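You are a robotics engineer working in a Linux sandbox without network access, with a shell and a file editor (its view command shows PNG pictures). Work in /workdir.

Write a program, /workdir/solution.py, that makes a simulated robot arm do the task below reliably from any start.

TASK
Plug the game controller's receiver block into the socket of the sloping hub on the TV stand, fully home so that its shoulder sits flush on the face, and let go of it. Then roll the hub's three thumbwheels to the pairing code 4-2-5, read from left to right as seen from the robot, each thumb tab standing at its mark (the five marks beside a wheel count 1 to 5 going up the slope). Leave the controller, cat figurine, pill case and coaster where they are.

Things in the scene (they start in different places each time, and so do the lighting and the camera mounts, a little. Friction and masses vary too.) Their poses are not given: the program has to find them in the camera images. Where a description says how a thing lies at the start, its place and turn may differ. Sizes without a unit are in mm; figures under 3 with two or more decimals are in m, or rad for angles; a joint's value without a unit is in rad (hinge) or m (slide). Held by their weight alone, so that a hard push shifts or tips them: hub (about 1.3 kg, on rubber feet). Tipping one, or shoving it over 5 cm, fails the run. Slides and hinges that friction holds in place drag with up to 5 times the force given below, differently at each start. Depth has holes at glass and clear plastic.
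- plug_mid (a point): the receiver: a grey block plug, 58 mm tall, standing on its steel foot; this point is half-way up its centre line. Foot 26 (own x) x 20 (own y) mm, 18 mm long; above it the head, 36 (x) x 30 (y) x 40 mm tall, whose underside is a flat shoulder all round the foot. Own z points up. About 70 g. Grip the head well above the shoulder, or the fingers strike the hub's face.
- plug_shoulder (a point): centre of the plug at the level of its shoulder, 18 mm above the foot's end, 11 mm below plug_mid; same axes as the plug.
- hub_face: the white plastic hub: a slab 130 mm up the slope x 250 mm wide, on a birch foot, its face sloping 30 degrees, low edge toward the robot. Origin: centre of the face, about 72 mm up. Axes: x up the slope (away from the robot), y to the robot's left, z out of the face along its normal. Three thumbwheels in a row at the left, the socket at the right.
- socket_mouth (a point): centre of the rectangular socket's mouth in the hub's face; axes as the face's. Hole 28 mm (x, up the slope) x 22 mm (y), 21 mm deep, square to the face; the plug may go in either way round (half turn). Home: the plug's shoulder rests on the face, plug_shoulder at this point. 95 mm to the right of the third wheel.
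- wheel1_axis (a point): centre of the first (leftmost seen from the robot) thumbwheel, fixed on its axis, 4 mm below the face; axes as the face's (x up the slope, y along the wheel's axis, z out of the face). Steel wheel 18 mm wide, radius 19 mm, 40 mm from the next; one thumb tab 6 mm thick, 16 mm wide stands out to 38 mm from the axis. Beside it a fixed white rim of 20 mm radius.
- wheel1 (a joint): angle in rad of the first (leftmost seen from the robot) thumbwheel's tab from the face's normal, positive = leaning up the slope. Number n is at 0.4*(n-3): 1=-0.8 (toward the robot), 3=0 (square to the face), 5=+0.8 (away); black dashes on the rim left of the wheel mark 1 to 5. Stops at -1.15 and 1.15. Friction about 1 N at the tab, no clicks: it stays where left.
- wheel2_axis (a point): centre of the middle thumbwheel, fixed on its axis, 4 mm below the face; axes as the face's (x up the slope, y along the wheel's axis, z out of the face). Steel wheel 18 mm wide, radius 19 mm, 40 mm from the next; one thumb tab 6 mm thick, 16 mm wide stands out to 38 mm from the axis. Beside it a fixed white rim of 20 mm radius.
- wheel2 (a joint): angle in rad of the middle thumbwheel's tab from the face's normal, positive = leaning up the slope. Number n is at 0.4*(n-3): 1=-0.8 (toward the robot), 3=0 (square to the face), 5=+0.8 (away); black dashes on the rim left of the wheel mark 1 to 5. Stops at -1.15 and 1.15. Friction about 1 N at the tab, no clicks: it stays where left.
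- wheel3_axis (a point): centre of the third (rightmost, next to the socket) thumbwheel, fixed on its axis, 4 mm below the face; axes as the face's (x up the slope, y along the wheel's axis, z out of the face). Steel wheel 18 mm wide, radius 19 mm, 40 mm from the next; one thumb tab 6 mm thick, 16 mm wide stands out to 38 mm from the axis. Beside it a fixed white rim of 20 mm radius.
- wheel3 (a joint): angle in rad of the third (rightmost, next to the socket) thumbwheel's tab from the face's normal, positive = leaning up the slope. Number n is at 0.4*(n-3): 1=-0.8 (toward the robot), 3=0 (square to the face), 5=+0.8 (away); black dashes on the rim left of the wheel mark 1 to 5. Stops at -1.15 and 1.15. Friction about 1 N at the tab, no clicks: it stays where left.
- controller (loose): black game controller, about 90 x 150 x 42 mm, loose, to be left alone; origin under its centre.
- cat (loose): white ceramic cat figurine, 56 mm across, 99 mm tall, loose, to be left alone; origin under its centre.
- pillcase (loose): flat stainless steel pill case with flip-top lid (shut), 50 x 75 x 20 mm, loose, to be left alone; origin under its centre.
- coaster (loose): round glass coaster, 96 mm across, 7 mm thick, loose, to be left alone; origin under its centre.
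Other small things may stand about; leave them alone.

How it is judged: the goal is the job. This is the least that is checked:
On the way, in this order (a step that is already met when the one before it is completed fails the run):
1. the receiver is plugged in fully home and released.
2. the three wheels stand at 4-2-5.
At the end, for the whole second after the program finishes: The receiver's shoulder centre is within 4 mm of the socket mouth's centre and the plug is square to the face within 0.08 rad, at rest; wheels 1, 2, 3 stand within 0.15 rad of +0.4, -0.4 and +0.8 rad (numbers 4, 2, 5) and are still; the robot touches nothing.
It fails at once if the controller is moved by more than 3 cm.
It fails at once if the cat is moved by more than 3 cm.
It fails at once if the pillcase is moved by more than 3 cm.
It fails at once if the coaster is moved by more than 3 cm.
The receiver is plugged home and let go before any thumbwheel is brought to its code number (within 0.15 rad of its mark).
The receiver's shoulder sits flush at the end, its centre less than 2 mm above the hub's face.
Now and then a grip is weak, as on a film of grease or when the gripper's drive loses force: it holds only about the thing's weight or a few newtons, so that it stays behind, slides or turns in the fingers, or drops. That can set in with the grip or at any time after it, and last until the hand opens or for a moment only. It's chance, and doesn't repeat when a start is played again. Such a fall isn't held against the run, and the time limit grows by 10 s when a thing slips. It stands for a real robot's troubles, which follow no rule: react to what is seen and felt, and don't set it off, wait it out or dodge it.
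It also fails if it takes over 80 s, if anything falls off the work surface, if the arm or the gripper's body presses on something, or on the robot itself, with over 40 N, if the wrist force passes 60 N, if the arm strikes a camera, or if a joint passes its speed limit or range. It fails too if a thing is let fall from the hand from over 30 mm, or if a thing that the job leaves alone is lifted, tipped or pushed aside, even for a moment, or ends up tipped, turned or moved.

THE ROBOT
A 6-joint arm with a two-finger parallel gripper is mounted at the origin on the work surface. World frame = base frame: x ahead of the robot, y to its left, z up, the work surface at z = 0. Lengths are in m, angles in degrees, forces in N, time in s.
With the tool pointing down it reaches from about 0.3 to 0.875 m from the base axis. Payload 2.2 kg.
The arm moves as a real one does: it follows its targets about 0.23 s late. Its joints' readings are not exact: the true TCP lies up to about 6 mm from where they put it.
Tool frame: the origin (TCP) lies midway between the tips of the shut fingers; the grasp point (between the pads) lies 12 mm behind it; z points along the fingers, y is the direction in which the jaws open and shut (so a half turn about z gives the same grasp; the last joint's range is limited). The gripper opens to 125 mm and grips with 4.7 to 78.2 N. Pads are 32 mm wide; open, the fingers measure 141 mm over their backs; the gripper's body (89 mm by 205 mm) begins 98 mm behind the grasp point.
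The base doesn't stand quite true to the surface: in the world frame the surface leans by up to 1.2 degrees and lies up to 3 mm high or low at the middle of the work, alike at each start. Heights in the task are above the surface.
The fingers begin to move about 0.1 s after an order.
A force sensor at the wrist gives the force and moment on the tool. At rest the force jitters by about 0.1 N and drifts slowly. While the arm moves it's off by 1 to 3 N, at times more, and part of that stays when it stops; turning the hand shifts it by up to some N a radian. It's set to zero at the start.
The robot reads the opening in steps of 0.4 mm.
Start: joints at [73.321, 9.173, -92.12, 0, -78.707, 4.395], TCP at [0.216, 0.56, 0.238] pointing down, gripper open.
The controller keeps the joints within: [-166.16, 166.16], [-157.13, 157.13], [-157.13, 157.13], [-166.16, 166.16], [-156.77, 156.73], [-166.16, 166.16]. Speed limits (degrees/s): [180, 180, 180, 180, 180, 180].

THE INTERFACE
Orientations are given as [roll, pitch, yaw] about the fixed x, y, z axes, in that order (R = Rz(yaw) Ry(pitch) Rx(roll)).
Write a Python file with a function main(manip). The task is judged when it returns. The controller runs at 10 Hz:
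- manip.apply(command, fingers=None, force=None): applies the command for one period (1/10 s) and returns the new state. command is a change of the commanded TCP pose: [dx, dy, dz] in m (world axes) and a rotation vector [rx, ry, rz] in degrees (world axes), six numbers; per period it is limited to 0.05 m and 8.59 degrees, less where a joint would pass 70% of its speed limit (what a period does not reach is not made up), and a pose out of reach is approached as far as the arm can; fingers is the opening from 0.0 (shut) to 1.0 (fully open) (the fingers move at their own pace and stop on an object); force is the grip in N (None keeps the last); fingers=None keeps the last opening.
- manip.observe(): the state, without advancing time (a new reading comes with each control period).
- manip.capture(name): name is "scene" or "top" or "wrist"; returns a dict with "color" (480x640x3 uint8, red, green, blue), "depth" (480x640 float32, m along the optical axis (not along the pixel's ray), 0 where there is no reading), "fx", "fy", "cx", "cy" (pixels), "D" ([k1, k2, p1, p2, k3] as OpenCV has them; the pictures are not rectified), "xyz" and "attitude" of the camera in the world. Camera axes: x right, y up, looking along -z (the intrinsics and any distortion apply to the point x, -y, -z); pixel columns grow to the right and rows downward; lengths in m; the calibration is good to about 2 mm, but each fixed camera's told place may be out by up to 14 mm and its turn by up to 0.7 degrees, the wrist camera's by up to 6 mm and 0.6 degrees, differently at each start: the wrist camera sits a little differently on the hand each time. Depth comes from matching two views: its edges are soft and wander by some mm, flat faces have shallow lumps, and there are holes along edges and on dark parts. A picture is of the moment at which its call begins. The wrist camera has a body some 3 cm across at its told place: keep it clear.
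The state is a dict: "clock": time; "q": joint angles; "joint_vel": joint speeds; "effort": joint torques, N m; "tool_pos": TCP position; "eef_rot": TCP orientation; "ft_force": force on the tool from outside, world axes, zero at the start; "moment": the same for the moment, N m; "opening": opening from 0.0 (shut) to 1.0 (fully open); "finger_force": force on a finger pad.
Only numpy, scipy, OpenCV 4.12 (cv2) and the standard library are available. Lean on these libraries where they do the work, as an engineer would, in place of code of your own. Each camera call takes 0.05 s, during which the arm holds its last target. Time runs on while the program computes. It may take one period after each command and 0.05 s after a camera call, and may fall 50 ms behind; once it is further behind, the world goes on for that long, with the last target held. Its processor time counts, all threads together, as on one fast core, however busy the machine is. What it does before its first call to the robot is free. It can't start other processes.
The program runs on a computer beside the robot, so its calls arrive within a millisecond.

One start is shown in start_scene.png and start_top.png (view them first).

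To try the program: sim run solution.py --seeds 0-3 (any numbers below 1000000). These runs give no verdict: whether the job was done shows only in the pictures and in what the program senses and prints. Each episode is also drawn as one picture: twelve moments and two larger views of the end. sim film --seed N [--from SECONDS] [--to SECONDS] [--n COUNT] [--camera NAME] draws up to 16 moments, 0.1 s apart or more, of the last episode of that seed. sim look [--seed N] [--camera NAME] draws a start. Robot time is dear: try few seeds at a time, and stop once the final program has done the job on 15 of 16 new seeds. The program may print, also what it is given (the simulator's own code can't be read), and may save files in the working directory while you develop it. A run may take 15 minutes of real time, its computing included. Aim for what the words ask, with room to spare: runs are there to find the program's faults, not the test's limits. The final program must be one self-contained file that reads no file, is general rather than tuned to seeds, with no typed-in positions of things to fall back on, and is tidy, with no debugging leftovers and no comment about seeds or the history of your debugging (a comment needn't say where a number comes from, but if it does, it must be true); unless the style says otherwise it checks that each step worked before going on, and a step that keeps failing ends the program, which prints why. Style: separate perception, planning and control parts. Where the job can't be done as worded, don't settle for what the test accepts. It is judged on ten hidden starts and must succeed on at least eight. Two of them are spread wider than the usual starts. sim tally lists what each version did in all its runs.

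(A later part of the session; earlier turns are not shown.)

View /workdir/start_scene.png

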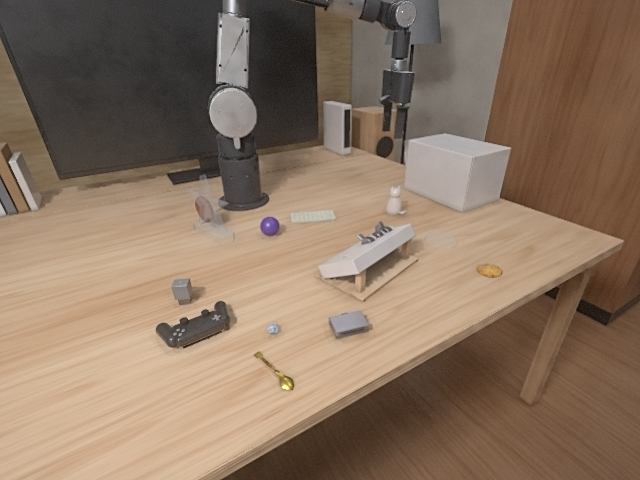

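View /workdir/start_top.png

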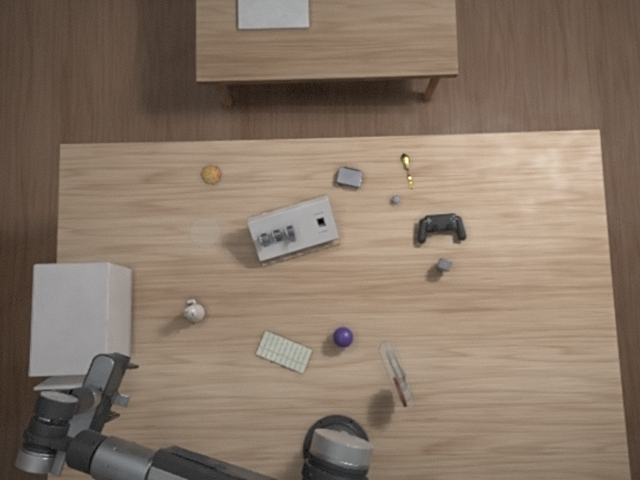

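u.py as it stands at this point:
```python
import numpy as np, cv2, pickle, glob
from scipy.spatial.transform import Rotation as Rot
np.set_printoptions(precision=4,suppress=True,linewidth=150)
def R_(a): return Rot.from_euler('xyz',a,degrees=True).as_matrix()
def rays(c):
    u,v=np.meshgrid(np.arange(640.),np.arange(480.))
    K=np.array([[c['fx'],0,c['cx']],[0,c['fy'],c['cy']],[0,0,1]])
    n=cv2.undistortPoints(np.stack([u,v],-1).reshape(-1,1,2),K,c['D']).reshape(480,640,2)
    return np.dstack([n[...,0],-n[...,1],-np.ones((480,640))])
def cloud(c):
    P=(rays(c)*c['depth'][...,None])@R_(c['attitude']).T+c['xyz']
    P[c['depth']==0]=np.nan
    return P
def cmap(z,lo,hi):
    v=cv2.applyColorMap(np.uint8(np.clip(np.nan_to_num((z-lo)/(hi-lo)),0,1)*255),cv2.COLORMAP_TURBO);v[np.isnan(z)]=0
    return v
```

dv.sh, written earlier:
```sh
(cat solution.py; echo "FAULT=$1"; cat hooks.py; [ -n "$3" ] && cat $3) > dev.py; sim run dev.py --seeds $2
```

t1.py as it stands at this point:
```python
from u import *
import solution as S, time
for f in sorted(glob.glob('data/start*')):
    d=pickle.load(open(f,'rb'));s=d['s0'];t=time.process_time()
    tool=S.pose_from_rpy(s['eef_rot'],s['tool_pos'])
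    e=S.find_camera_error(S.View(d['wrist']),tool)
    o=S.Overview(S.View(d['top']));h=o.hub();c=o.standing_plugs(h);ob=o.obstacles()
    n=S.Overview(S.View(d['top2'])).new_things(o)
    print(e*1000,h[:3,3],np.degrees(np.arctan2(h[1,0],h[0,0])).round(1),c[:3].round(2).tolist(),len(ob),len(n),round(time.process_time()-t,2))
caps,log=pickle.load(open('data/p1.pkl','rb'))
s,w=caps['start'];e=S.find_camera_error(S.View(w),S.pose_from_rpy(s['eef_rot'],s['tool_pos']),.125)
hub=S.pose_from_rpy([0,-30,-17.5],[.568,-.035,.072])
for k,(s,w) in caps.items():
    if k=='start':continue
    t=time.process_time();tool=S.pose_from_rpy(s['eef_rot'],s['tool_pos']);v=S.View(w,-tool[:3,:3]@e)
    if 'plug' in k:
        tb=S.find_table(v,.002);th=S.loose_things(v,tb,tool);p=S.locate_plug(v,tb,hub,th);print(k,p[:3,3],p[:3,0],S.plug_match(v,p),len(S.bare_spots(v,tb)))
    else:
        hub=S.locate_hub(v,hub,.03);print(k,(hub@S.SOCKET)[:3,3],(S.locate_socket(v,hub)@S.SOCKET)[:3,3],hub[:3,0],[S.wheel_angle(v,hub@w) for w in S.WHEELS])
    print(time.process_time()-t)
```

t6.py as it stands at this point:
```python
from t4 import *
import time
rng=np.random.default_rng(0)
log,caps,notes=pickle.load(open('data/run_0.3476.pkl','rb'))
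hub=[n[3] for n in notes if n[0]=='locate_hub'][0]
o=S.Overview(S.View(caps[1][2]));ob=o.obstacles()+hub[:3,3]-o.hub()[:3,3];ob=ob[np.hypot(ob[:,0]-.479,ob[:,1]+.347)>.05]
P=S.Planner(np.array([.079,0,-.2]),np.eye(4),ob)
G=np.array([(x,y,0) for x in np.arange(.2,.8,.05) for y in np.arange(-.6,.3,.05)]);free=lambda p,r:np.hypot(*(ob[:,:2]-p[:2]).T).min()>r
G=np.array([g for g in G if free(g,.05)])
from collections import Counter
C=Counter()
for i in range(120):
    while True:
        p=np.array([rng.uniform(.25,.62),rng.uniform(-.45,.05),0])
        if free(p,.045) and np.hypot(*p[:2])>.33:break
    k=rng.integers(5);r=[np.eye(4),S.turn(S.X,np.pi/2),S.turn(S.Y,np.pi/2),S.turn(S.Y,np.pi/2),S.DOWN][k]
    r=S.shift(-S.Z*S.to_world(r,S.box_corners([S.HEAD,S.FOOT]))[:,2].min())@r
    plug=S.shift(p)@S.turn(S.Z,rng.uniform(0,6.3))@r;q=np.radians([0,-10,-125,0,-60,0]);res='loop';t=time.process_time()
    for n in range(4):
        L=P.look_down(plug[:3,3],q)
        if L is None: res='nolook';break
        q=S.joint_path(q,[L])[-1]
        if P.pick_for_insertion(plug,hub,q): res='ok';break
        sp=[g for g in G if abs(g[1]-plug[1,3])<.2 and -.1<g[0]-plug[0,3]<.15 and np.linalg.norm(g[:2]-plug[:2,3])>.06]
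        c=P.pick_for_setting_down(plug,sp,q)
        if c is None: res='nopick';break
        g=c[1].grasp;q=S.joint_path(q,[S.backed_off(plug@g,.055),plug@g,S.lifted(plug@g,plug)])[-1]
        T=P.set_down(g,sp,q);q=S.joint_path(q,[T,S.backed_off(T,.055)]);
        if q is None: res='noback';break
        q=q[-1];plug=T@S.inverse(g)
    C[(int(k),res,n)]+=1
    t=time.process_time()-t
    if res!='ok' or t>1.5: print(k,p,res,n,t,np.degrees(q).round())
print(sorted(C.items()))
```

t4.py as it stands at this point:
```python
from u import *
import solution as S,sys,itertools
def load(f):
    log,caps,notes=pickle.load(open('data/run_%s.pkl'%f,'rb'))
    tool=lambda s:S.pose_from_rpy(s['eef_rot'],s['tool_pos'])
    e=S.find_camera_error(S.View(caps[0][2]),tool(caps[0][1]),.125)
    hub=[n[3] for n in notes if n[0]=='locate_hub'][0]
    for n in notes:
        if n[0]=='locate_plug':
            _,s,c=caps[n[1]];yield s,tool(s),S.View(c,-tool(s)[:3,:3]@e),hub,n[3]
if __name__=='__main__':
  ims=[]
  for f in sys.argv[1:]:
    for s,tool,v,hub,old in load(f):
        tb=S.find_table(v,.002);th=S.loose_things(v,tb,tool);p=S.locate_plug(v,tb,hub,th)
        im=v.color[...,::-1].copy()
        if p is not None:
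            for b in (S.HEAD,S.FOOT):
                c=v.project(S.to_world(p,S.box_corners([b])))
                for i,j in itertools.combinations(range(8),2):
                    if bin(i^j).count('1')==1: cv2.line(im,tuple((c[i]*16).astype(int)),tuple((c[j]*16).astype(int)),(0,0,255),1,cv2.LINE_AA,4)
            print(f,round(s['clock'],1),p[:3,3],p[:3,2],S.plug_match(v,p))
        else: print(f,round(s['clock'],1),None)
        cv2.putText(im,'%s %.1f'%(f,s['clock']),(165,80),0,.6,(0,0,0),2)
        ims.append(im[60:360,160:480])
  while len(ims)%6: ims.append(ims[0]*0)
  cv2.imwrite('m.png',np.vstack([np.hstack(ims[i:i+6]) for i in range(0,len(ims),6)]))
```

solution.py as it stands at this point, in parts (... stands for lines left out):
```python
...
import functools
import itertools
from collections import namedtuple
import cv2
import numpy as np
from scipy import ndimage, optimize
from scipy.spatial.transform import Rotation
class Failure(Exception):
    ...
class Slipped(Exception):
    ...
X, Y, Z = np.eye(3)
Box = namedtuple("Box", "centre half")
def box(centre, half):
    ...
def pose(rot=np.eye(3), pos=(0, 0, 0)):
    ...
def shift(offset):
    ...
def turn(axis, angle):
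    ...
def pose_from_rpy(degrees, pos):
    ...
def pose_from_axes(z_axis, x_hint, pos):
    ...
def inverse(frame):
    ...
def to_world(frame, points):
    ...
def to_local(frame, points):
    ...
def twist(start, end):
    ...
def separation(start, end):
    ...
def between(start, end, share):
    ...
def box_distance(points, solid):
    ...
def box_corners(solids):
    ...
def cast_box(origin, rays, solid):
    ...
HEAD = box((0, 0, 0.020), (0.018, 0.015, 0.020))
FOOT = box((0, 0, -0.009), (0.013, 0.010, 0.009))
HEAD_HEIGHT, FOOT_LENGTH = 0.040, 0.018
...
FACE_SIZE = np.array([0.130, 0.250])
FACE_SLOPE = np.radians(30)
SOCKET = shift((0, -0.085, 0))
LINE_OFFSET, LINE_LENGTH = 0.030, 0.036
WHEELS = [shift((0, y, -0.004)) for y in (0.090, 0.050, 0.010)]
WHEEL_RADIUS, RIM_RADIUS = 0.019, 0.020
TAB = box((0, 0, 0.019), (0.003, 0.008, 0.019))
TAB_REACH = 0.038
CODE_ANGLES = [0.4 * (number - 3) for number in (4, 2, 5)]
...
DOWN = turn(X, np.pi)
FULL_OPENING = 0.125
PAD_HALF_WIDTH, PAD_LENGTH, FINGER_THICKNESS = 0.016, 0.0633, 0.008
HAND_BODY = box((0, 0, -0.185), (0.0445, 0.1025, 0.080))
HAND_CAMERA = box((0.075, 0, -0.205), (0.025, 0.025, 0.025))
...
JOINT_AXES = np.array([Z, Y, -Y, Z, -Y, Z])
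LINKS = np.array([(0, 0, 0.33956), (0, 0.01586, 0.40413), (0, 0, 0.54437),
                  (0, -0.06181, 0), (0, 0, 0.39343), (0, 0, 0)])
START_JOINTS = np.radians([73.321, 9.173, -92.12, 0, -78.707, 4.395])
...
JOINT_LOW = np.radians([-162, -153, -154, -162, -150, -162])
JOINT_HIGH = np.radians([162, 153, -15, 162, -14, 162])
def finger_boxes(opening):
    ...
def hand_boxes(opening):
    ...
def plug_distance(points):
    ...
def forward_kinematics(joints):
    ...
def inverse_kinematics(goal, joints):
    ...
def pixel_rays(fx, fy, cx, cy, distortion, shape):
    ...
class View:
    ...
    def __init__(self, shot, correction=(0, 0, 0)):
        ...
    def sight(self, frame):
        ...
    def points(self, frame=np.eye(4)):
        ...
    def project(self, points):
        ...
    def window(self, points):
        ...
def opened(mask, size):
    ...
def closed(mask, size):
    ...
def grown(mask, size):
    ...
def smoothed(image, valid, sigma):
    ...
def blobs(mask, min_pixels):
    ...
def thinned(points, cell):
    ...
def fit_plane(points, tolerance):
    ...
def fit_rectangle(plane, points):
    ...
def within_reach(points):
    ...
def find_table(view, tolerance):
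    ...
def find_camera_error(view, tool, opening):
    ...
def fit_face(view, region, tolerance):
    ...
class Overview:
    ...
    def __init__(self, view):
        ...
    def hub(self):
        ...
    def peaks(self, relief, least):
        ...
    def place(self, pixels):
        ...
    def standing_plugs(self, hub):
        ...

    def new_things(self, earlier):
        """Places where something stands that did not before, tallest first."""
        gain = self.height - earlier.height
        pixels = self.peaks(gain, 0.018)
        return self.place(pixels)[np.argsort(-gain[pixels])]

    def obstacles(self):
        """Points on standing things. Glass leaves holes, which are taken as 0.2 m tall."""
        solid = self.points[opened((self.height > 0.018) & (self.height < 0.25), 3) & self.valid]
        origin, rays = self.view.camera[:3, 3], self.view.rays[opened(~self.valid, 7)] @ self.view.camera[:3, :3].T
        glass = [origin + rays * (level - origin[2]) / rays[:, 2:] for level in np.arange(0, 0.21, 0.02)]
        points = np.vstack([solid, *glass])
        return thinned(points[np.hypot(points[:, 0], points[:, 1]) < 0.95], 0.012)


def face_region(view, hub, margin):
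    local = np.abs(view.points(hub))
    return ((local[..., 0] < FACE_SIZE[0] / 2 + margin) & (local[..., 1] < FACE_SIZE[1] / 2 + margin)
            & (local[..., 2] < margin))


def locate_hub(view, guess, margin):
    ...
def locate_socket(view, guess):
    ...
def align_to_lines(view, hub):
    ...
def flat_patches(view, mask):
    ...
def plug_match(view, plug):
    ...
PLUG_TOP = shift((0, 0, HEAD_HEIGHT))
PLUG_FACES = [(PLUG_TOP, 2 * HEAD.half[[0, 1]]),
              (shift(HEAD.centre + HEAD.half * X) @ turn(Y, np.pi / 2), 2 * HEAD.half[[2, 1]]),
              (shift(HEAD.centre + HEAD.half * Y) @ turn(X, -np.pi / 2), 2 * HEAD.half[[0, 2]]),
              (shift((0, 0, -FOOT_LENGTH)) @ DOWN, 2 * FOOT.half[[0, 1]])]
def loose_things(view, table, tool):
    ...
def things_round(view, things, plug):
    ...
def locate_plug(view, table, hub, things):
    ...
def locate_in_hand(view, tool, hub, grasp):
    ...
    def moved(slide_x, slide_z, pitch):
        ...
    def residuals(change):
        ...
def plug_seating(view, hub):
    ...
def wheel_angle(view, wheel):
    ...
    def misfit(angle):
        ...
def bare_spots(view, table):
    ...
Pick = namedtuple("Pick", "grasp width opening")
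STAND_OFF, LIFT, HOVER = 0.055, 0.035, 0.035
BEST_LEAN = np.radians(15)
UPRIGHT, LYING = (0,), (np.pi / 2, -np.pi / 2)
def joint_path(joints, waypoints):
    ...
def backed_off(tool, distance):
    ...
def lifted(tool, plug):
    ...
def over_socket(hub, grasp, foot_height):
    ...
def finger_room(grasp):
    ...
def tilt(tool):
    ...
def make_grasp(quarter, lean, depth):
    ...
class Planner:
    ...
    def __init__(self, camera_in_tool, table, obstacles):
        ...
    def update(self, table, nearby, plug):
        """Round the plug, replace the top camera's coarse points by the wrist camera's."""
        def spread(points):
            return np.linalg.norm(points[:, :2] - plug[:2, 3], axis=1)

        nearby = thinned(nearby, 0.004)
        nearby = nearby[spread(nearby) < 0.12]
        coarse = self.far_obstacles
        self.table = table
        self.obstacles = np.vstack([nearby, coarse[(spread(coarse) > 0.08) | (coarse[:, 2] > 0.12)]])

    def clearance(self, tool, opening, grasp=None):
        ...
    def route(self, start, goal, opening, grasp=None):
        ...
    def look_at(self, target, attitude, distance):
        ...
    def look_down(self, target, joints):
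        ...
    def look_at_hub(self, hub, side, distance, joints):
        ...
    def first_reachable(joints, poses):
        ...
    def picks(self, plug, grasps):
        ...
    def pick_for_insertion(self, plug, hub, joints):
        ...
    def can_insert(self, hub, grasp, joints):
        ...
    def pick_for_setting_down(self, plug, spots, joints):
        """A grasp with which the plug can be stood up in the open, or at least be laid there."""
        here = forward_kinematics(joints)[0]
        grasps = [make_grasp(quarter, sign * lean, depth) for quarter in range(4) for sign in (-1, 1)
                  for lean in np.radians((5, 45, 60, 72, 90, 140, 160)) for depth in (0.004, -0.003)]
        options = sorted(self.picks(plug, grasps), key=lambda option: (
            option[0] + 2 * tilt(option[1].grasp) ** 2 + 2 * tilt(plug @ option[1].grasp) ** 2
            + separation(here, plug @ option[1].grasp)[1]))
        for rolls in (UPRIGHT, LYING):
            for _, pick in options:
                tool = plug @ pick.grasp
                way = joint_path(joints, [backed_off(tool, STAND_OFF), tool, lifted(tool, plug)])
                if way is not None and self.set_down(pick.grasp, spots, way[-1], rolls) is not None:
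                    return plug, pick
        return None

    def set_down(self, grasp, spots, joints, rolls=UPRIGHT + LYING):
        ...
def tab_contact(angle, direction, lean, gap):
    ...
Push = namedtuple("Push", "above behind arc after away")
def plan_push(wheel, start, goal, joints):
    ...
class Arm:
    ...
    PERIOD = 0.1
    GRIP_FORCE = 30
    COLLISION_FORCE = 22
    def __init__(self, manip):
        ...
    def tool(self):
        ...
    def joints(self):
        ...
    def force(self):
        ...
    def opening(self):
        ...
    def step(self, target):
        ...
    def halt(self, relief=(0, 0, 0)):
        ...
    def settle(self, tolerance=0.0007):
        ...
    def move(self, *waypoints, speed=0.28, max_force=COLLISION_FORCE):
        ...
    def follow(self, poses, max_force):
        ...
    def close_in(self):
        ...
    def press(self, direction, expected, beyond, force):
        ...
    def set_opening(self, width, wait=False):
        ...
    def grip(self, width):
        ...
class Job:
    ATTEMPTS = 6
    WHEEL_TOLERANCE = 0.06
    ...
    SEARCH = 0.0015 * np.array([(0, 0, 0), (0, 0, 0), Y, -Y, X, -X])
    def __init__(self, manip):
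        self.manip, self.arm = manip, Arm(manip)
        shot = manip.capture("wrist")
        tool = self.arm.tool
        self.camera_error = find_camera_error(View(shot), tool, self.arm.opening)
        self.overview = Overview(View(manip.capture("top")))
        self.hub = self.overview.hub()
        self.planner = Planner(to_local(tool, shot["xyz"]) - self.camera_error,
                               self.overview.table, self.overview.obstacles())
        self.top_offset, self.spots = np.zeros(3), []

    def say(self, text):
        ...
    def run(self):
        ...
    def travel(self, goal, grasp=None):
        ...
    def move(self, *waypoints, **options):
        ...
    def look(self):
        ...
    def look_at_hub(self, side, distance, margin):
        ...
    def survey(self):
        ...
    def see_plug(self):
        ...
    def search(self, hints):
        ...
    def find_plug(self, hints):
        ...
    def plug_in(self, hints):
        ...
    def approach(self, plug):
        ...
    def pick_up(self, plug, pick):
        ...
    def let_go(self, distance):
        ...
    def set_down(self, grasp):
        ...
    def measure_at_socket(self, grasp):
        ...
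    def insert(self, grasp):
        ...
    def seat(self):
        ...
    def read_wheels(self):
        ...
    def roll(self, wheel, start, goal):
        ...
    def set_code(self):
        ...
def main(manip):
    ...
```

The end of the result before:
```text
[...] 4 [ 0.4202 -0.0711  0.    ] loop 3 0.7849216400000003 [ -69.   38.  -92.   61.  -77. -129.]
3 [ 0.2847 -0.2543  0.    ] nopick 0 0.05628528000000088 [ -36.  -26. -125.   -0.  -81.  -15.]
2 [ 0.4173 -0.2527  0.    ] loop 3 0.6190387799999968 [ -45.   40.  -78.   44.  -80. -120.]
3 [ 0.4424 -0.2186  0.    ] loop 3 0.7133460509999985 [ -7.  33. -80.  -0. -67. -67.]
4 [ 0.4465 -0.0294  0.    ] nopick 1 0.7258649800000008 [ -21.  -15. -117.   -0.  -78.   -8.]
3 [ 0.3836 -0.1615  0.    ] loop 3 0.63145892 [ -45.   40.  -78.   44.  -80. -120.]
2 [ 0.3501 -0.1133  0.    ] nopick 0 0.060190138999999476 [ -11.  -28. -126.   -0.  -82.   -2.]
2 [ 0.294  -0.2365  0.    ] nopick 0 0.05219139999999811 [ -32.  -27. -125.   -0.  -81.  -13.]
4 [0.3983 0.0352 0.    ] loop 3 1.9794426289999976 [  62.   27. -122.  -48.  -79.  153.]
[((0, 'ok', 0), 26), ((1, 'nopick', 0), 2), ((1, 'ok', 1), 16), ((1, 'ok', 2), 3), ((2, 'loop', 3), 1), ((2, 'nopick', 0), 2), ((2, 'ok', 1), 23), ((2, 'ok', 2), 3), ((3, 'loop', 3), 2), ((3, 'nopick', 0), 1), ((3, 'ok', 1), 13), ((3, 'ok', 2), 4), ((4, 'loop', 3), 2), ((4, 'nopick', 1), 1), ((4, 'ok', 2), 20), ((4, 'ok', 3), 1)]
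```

```bash
cd /workdir; python3 - <<'E'
s=open('solution.py').read()
a=s.index('    def obstacles(self)');b=s.index('def face_region')
s=s[:a]+'''    def obstacles(self, side_view):
        """Points on standing things. Glass leaves holes: it may be wherever neither camera sees through."""
        solid = self.points[opened((self.height > 0.018) & (self.height < 0.25), 3) & self.valid]
        origin, rays = self.view.camera[:3, 3], self.view.rays[opened(~self.valid, 7)] @ self.view.camera[:3, :3].T
        glass = np.vstack([origin + rays * (level - origin[2]) / rays[:, 2:] for level in np.arange(0, 0.25, 0.02)])
        holes = grown(opened(np.isnan(side_view.depth), 5), 13)
        cols, rows = np.clip(side_view.project(glass), 0, np.subtract(holes.shape[::-1], 1)).astype(int).T
        hidden = side_view.depth[rows, cols] < -to_local(side_view.camera, glass)[:, 2]
        points = np.vstack([solid, glass[holes[rows, cols] | hidden]])
        return thinned(points[np.hypot(points[:, 0], points[:, 1]) < 0.95], 0.012)


'''+s[b:]
s=s.replace('''self.overview.table, self.overview.obstacles())''','''self.overview.table,
                               self.overview.obstacles(View(manip.capture("scene"))))''').replace('''self.camera_error,
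                               self.overview.table,''','''self.camera_error, self.overview.table,''')
open('solution.py','w').write(s)
E
python3 -c "
from u import *
import solution as S
ims=[]
for f in sorted(glob.glob('data/start*'))[:4]:
    d=pickle.load(open(f,'rb'));sv=S.View(d['scene']);ob=S.Overview(S.View(d['top'])).obstacles(sv);im=sv.color[...,::-1].copy()
    for p in sv.project(ob): cv2.circle(im,tuple(p.astype(int)),0,(0,0,255))
    ims.append(cv2.resize(im[100:350,130:530],None,fx=2,fy=2))
cv2.imwrite('m.png',np.vstack([np.hstack(ims[:2]),np.hstack(ims[2:])]))"
sed -i "s/o.obstacles()/o.obstacles(S.View(pickle.load(open('data\/start_0.3476.pkl','rb'))['scene']))/; s/if res!='ok' or t>1.5: print(k,p,res,n,t,np.degrees(q).round())/if res!='ok' or t>1.5: print(k,p,res,n,t,np.degrees(q).round(),plug[:3,3],plug[:3,2])/" t6.py;OPENBLAS_NUM_THREADS=1 python3 t6.py
```

View /workdir/m.png

```text
1 [ 0.3824 -0.1642  0.    ] nopick 0 0.05641875999999968 [ -17.  -20. -121.    0.  -79.   -6.] [ 0.3824 -0.1642  0.015 ] [-0.5667  0.8239  0.    ]
1 [ 0.4073 -0.1399  0.    ] nopick 0 0.07182323299999993 [ -13.  -18. -119.    0.  -79.   -4.] [ 0.4073 -0.1399  0.015 ] [-0.3001 -0.9539  0.    ]
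3 [ 0.2847 -0.2543  0.    ] nopick 0 0.06031447099999809 [ -36.  -26. -125.   -0.  -81.  -15.] [ 0.2847 -0.2543  0.018 ] [0.894 0.448 0.   ]
4 [ 0.4465 -0.0294  0.    ] nopick 1 0.7777099090000021 [ -21.  -15. -117.   -0.  -78.   -8.] [ 0.4   -0.2    0.018] [0.5   0.866 0.   ]
2 [ 0.3501 -0.1133  0.    ] nopick 0 0.08780170100000362 [ -11.  -28. -126.   -0.  -82.   -2.] [ 0.3501 -0.1133  0.018 ] [-0.9056 -0.4241  0.    ]
2 [ 0.294  -0.2365  0.    ] nopick 0 0.07134571000000278 [ -32.  -27. -125.   -0.  -81.  -13.] [ 0.294  -0.2365  0.018 ] [-0.7058 -0.7084  0.    ]
4 [0.3983 0.0352 0.    ] loop 3 2.3186240049999967 [  62.   27. -122.  -48.  -79.  153.] [0.45  0.1   0.018] [ 0. -0.  1.]
[((0, 'ok', 0), 26), ((1, 'nopick', 0), 2), ((1, 'ok', 1), 16), ((1, 'ok', 2), 3), ((2, 'nopick', 0), 2), ((2, 'ok', 1), 24), ((2, 'ok', 2), 2), ((2, 'ok', 3), 1), ((3, 'nopick', 0), 1), ((3, 'ok', 1), 13), ((3, 'ok', 2), 4), ((3, 'ok', 3), 2), ((4, 'loop', 3), 1), ((4, 'nopick', 1), 1), ((4, 'ok', 2), 20), ((4, 'ok', 3), 2)]
```

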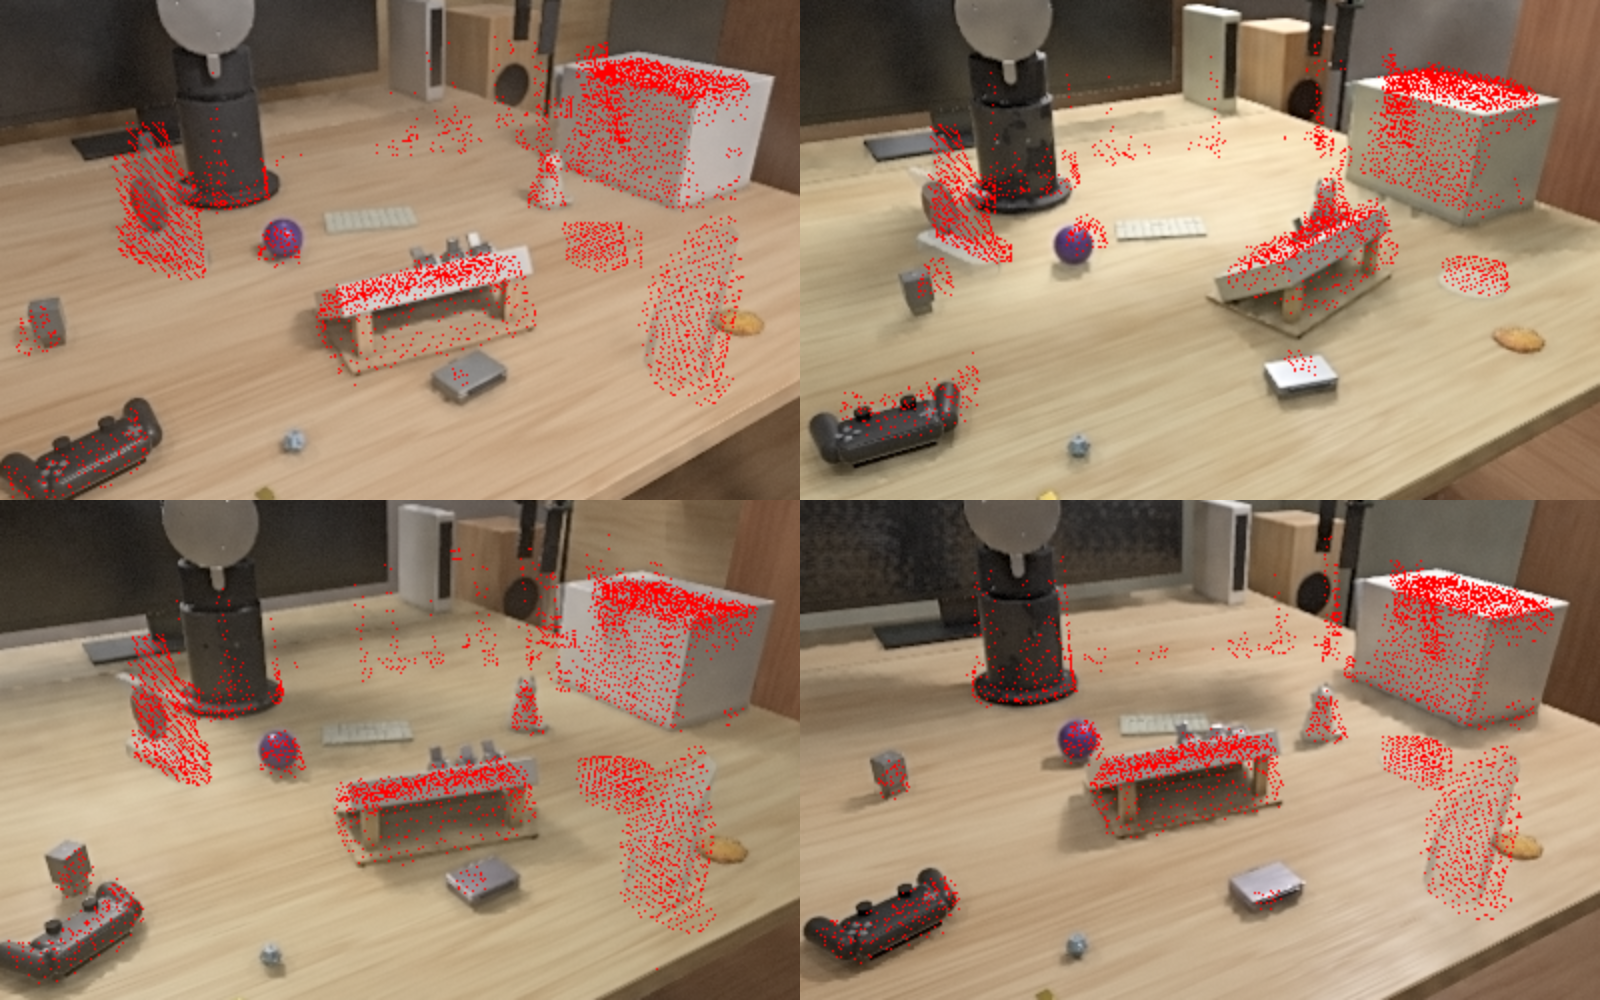

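```bash
cd /workdir; python3 - <<'E'
s=open('solution.py').read()
s=s.replace("np.isnan(side_view.depth), 5), 13)","np.isnan(side_view.depth), 5), 19)")
s=s.replace("(5, 45, 60, 72, 90, 140, 160)","(5, 45, 60, 72, 90, 110, 135, 160)")
s=s.replace('''        coarse = self.far_obstacles
''','''        coarse = self.far_obstacles
        coarse = self.far_obstacles = coarse[(spread(coarse) > 0.04) | (coarse[:, 2] > 0.08)]
''')
open('solution.py','w').write(s)
E
bash dv.sh "('drop',18,4)" 6-6;  bash dv.sh "('drop',36,4)" 5-5
```

```text
seed 6: ran (61.46 s, 0.76 s of it while the program computed)
  peaks (forces smoothed over 0.04 s; joint_speed as a share of its limit): {'wrist_N': 10.67, 'joint_speed': 0.58}
  printed:
           locate_hub ([534.8, 29.0, 68.9], [0.8, -30.6, -5.1])
           locate_plug ([480.4, -305.3, 10.1], [-0.7, -0.4, 125.5])
           locate_plug ([481.2, -305.4, 10.6], [-0.9, -0.4, 124.0])
       INJECT drop at 10.1917 [ 0.482 -0.271  0.142]
     10.9 s  the plug slipped out of the fingers
           locate_plug ([539.0, -180.0, 9.5], [89.6, -1.0, 77.7])
           locate_plug None
     16.6 s  setting the plug down for a new grasp
           locate_plug ([503.2, -244.9, 11.2], [-0.7, -0.4, 119.0])
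           locate_plug ([504.0, -244.9, 11.6], [-0.9, -0.5, 118.8])
           locate_in_hand ('t=33.5', ([4.6, -0.0, 15.7], [180.0, 15.3, 0.0]), 'in socket', ([-0.3, -1.1, 53.1], [-0.1, -0.4, -0.0]))
           locate_in_hand ('t=34.5', ([4.5, -0.0, 15.8], [180.0, 15.3, 0.0]), 'in socket', ([0.0, -0.0, 24.2], [0.1, -0.1, 0.0]))
           locate_in_hand ('t=38.1', ([4.6, -0.0, 15.7], [180.0, 15.2, 0.0]), 'in socket', ([0.0, 0.1, 0.0], [-0.0, 0.1, 0.0]))
     39.6 s  plug released, its shoulder 0.0 mm over the face, 0.017 rad off square
           locate_hub ([535.0, 29.2, 69.1], [0.7, -30.6, -4.8])
     41.1 s  wheels at -0.34, +0.21, -0.83 rad
           locate_hub ([535.1, 29.3, 69.1], [0.7, -30.6, -4.9])
     60.0 s  wheels at +0.36, -0.43, +0.84 rad
     60.0 s  done: the plug is home and the wheels show the code
    data/run_0.3577.pkl
seed 6 drawn, picture: /workdir/pics/film_19_6.png
1 run
seed 5: ran (63.23 s, 2.27 s of it while the program computed)
  peaks (forces smoothed over 0.04 s; joint_speed as a share of its limit): {'wrist_N': 7.46, 'joint_speed': 0.54}
  printed:
           locate_hub ([499.2, 51.3, 68.1], [0.6, -30.8, -8.3])
           locate_plug ([302.6, -307.2, 7.1], [-0.7, -0.2, 116.7])
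           locate_plug ([301.9, -305.7, 7.4], [-0.6, -0.4, 115.8])
           locate_in_hand ('t=11.5', ([4.4, -0.0, 15.6], [180.0, 14.9, 0.0]), 'in socket', ([-1.0, -1.5, 53.5], [-0.1, 0.0, -0.1]))
       INJECT drop at 11.9417 [ 0.456 -0.028  0.115]
           locate_in_hand None
     12.5 s  the plug cannot be made out in the fingers
     12.7 s  the plug slipped out of the fingers
           locate_plug ([389.0, -26.3, 11.5], [22.8, -89.4, -49.8])
           locate_plug ([389.8, -26.5, 11.9], [137.9, -89.5, -164.8])
     18.7 s  setting the plug down for a new grasp
           locate_plug ([395.2, 168.4, 13.8], [82.5, -88.5, -170.3])
           locate_plug ([394.6, 168.9, 18.8], [89.6, 1.0, -179.7])
           locate_plug ([394.3, 168.8, 18.6], [89.7, 2.9, -179.5])
     32.7 s  the fingers missed the plug
           locate_plug ([395.1, 168.4, 14.2], [129.1, -89.6, 144.7])
           locate_plug ([393.9, 168.8, 18.3], [88.9, 1.1, 179.8])
           locate_plug ([394.5, 168.7, 19.1], [-90.2, -1.0, 0.3])
     41.1 s  the fingers missed the plug
           locate_plug ([395.2, 168.0, 14.1], [65.4, -88.9, -153.2])
           locate_plug ([394.9, 168.6, 18.2], [88.8, 0.8, -179.6])
           locate_plug ([394.5, 168.6, 18.7], [89.5, 1.0, 180.0])
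     49.5 s  the fingers missed the plug
           locate_plug ([394.6, 168.2, 13.7], [-41.3, -88.8, -47.6])
           locate_plug ([395.8, 169.2, 15.1], [34.9, -88.3, -122.2])
     56.3 s  setting the plug down for a new grasp
    Stopped: the plug is not home after 6 attempts.
    data/run_0.3342.pkl
seed 5 drawn, picture: /workdir/pics/film_20_5.png
1 run
```

```bash
cd /workdir; sed -i 's/ims.append(im\[60:360,160:480\])/ims.append(im[100:460,160:480])/; s/(165,80)/(165,120)/' t4.py; python3 t4.py 0.3577 0.3342
```

View /workdir/m.png

View /workdir/pics/film_20_5.png

```text
0.3577 5.0 [ 0.4804 -0.3054  0.0101] [-0.0069 -0.0127  0.9999] (np.float64(0.0012433630284922048), np.float64(0.00554016620498615))
0.3577 6.8 [ 0.4812 -0.3054  0.0106] [-0.0089 -0.0144  0.9999] (np.float64(0.001506872770437003), np.float64(0.0034904013961605585))
0.3577 12.2 [ 0.539  -0.1801  0.0095] [ 0.9769 -0.2137  0.0068] (np.float64(0.002130977535895155), np.float64(0.018376722817764167))
0.3577 14.3 None
0.3577 26.6 [ 0.5032 -0.2449  0.0112] [-0.0071 -0.0122  0.9999] (np.float64(0.0011760337517737211), np.float64(0.030054644808743168))
0.3577 28.4 [ 0.504  -0.245   0.0116] [-0.0094 -0.0142  0.9999] (np.float64(0.0014892616995773116), np.float64(0.0017730496453900709))
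0.3342 5.1 [ 0.3026 -0.3072  0.0071] [-0.0091 -0.009   0.9999] (np.float64(0.001220558093663526), np.float64(0.014084507042253521))
0.3342 6.7 [ 0.3019 -0.3058  0.0074] [-0.0061 -0.0099  0.9999] (np.float64(0.0014674292978208493), np.float64(0.005671077504725898))
0.3342 14.1 [ 0.389  -0.0264  0.0115] [-0.891   0.454   0.0092] (np.float64(0.0017887583799450295), np.float64(0.024608501118568233))
0.3342 16.4 [ 0.3898 -0.0265  0.0119] [-0.8918  0.4524 -0.0066] (np.float64(0.0014970892992452192), np.float64(0.004468275245755138))
0.3342 26.2 [0.3952 0.1684 0.0139] [-0.0382  0.9993  0.0035] (np.float64(0.0017235280049986768), np.float64(0.014893617021276596))
0.3342 29.1 [0.3946 0.1689 0.0189] [-0.0049  1.      0.0062] (np.float64(0.00149282814342768), np.float64(0.09742790335151988))
0.3342 30.0 [0.3943 0.1688 0.0186] [-0.0091  0.9999  0.0052] (np.float64(0.001465528357256492), np.float64(0.10649546827794562))
0.3342 34.9 [0.3951 0.1684 0.0143] [-0.0669  0.9977 -0.0041] (np.float64(0.0016030355422580946), np.float64(0.0392156862745098))
0.3342 37.5 [0.3939 0.1688 0.0183] [0.0039 0.9998 0.0193] (np.float64(0.0014602518852751733), np.float64(0.09955089820359281))
0.3342 38.3 [0.3945 0.1687 0.0191] [-0.0051  1.     -0.0034] (np.float64(0.0014020222965244748), np.float64(0.12282031842304776))
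0.3342 43.3 [0.3953 0.168  0.0141] [-0.0385  0.9992  0.0083] (np.float64(0.0016394933745590258), np.float64(0.036170212765957444))
0.3342 45.8 [0.3949 0.1687 0.0182] [-0.0077  0.9997  0.0216] (np.float64(0.001444855922061765), np.float64(0.1018867924528302))
0.3342 46.7 [0.3945 0.1686 0.0187] [-0.      1.      0.0084] (np.float64(0.0014750993915286646), np.float64(0.10391566265060241))
0.3342 51.6 [0.3946 0.1682 0.0137] [-0.0194  0.9997  0.0164] (np.float64(0.0016645989493445327), np.float64(0.011086474501108648))
0.3342 54.0 [0.3958 0.1692 0.0152] [-0.0485  0.9985  0.0239] (np.float64(0.0016138576058210676), np.float64(0.007142857142857143))
```

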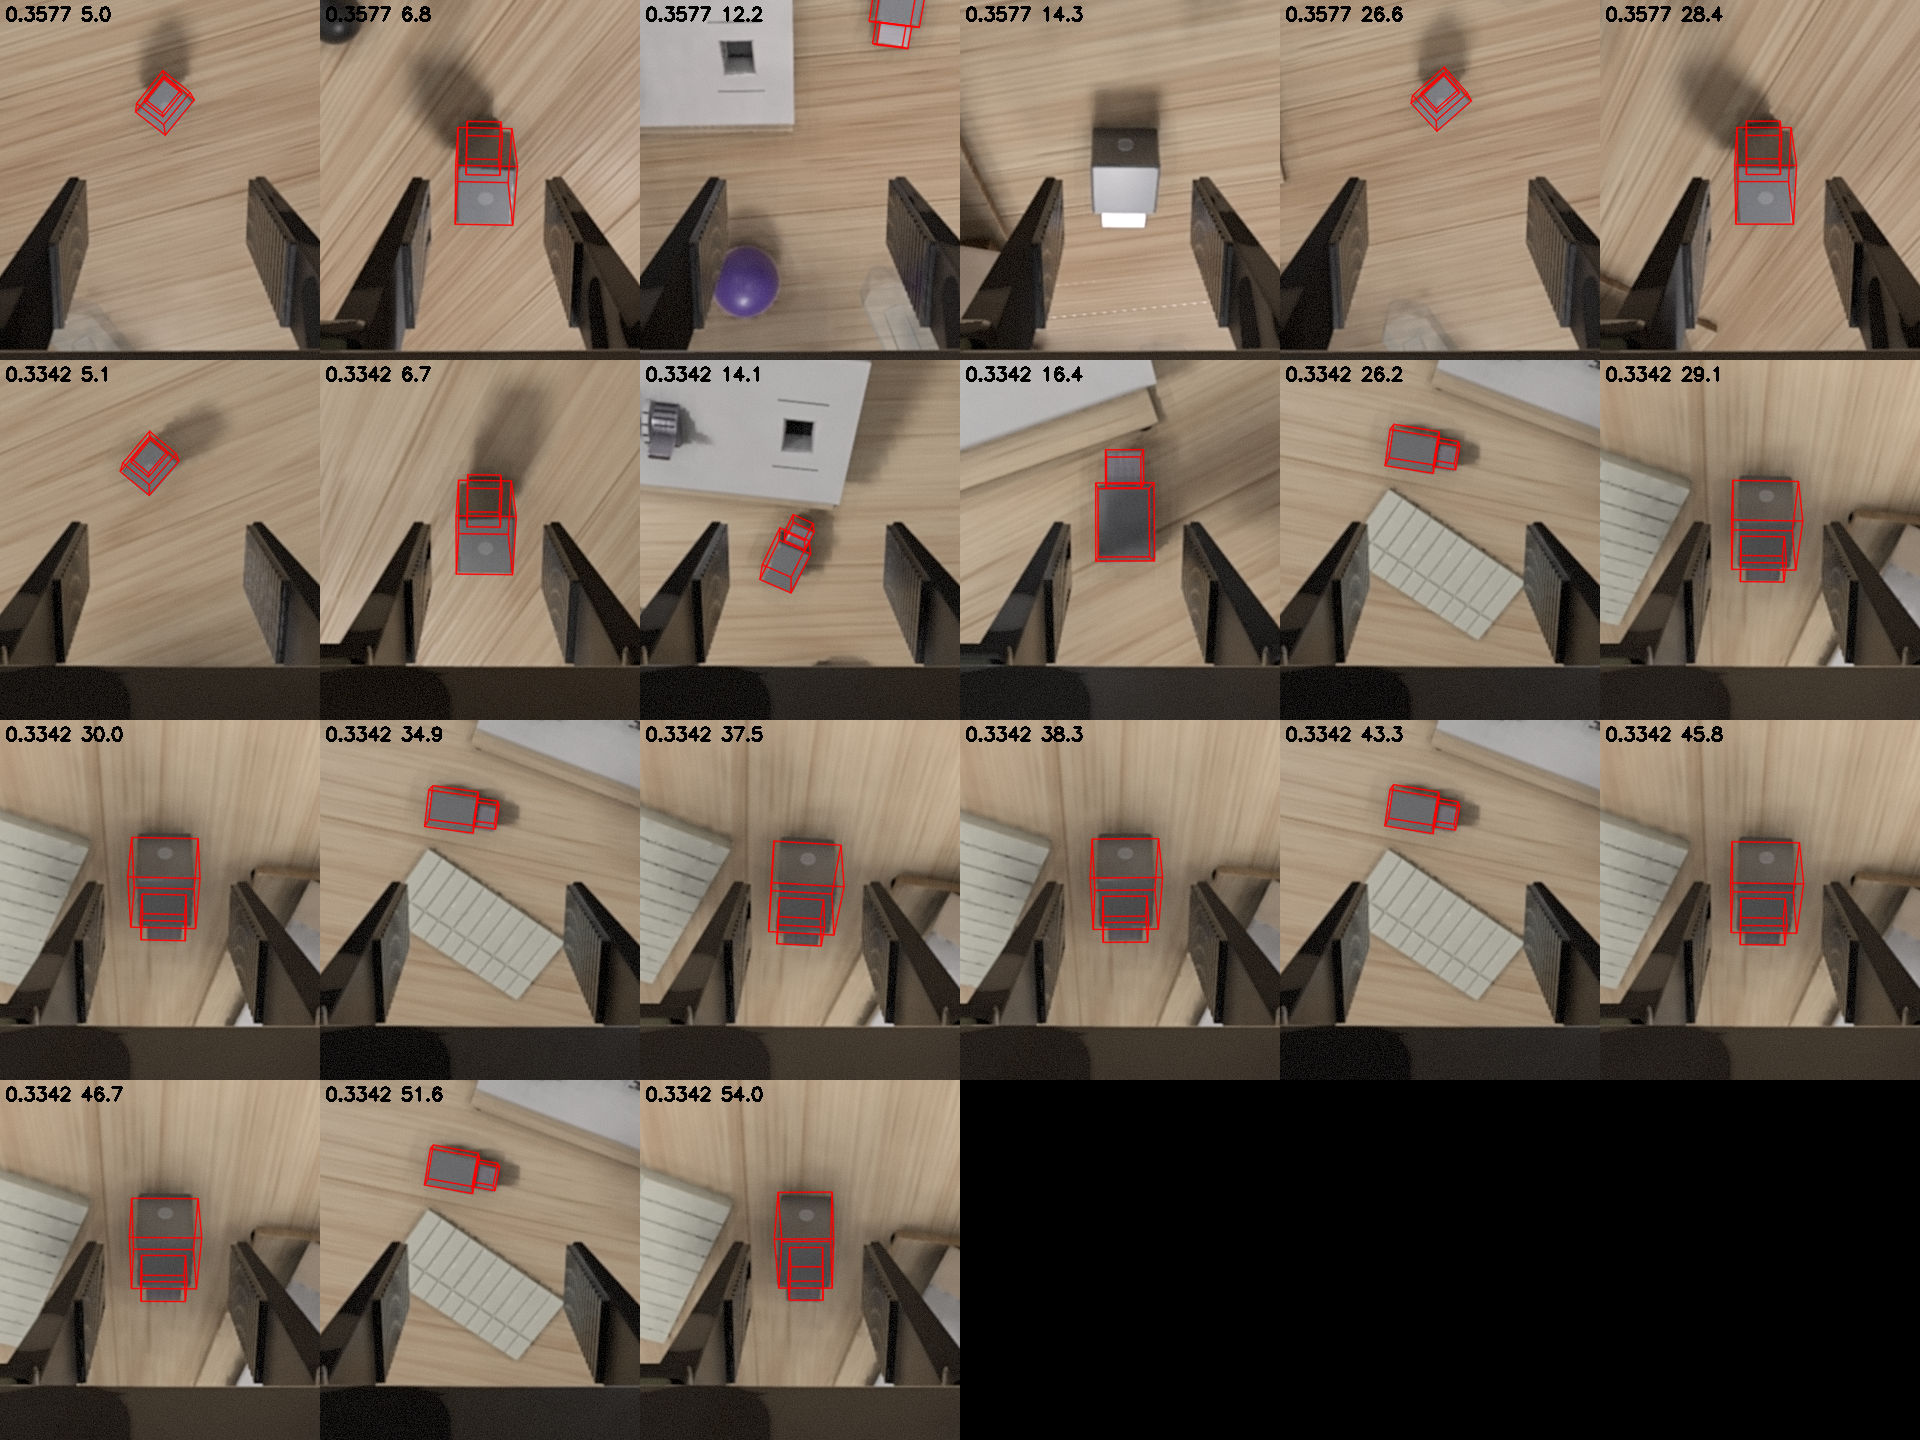

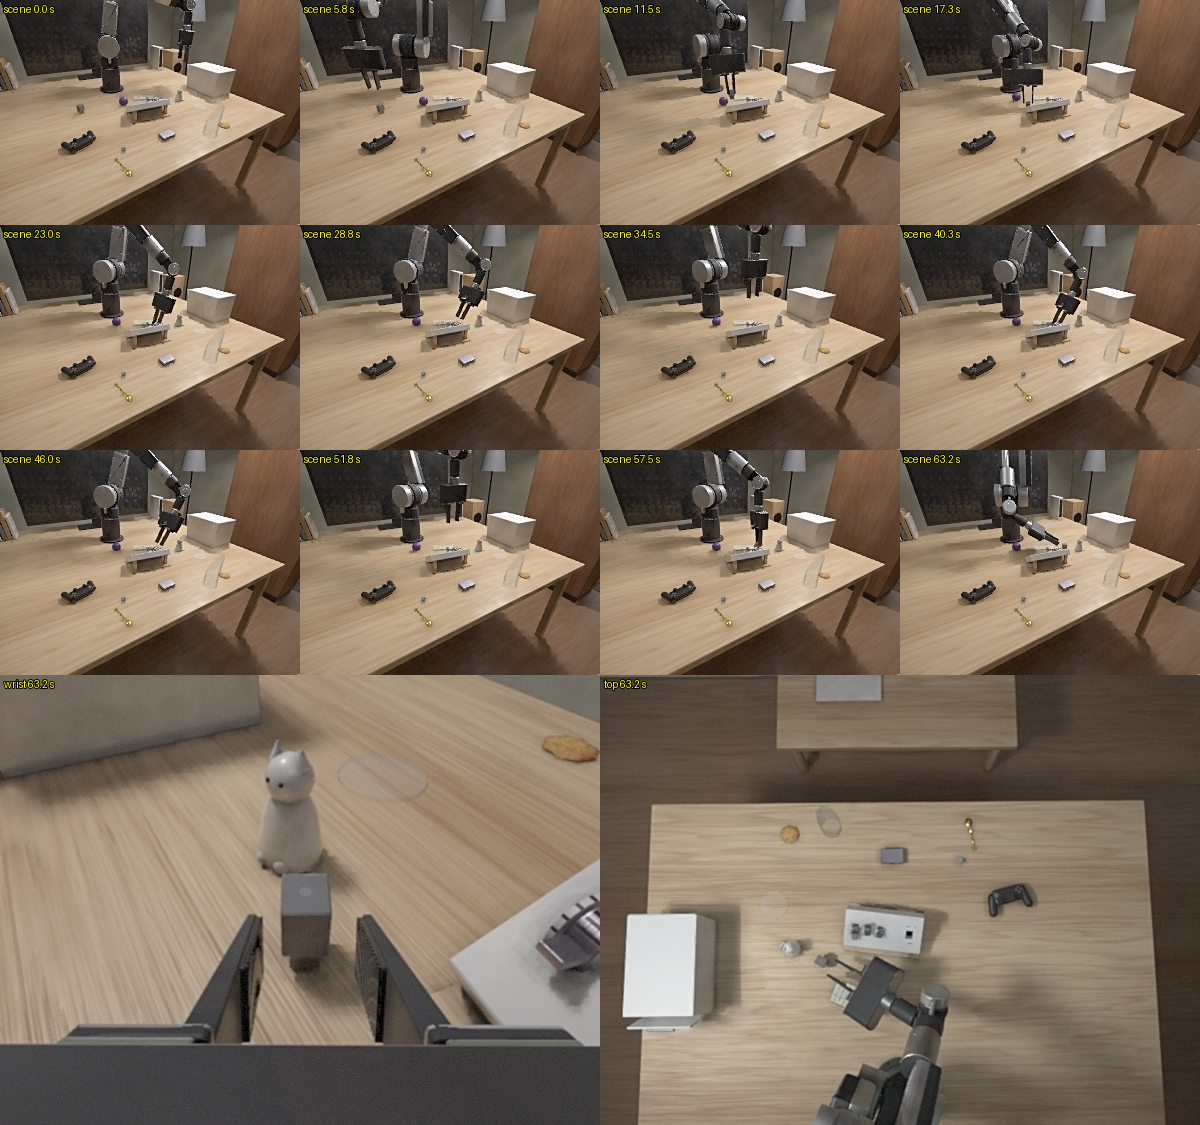

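```bash
cd /workdir; cp data/run_0.3342.pkl data/run_A.pkl; cp data/run_0.3577.pkl data/run_B.pkl; python3 -c "
from t4 import *
ims=[]
for f,i in(('B',3),('A',5),('A',0)):
    s,tool,v,hub,old=list(load(f))[i]
    tb=S.find_table(v,.002);th=S.loose_things(v,tb,tool)
    print([(S.to_local(tb,p[:3,3]),sz) for p,sz in S.flat_patches(v,th)])
    points = v.points();smooth = S.smoothed(points, th, 2.0)
    n = np.cross(cv2.Sobel(smooth, -1, 1, 0), cv2.Sobel(smooth, -1, 0, 1));n /= np.maximum(np.linalg.norm(n, axis=2, keepdims=True), 1e-12)
    st=np.linalg.norm(cv2.GaussianBlur(n, (0, 0), 2.0), axis=2)
    ims.append(np.hstack([a[130:370,240:400] for a in(v.color[...,::-1],cmap(v.points(tb)[...,2],0,.06),cmap(st,.95,1))]))
cv2.imwrite('m.png',cv2.resize(np.hstack(ims),None,fx=1.4,fy=1.4))"
```

View /workdir/m.png

```text
[(array([0.0043, 0.1485, 0.0889]), array([0.0346, 0.0352])), (array([-0.0085,  0.0194,  0.0178]), array([0.0256, 0.0343]))]
[(array([ 0.014 , -0.0286,  0.021 ]), array([0.0284, 0.032 ]))]
[(array([-0.0058,  0.0124,  0.0582]), array([0.0273, 0.0328]))]
```

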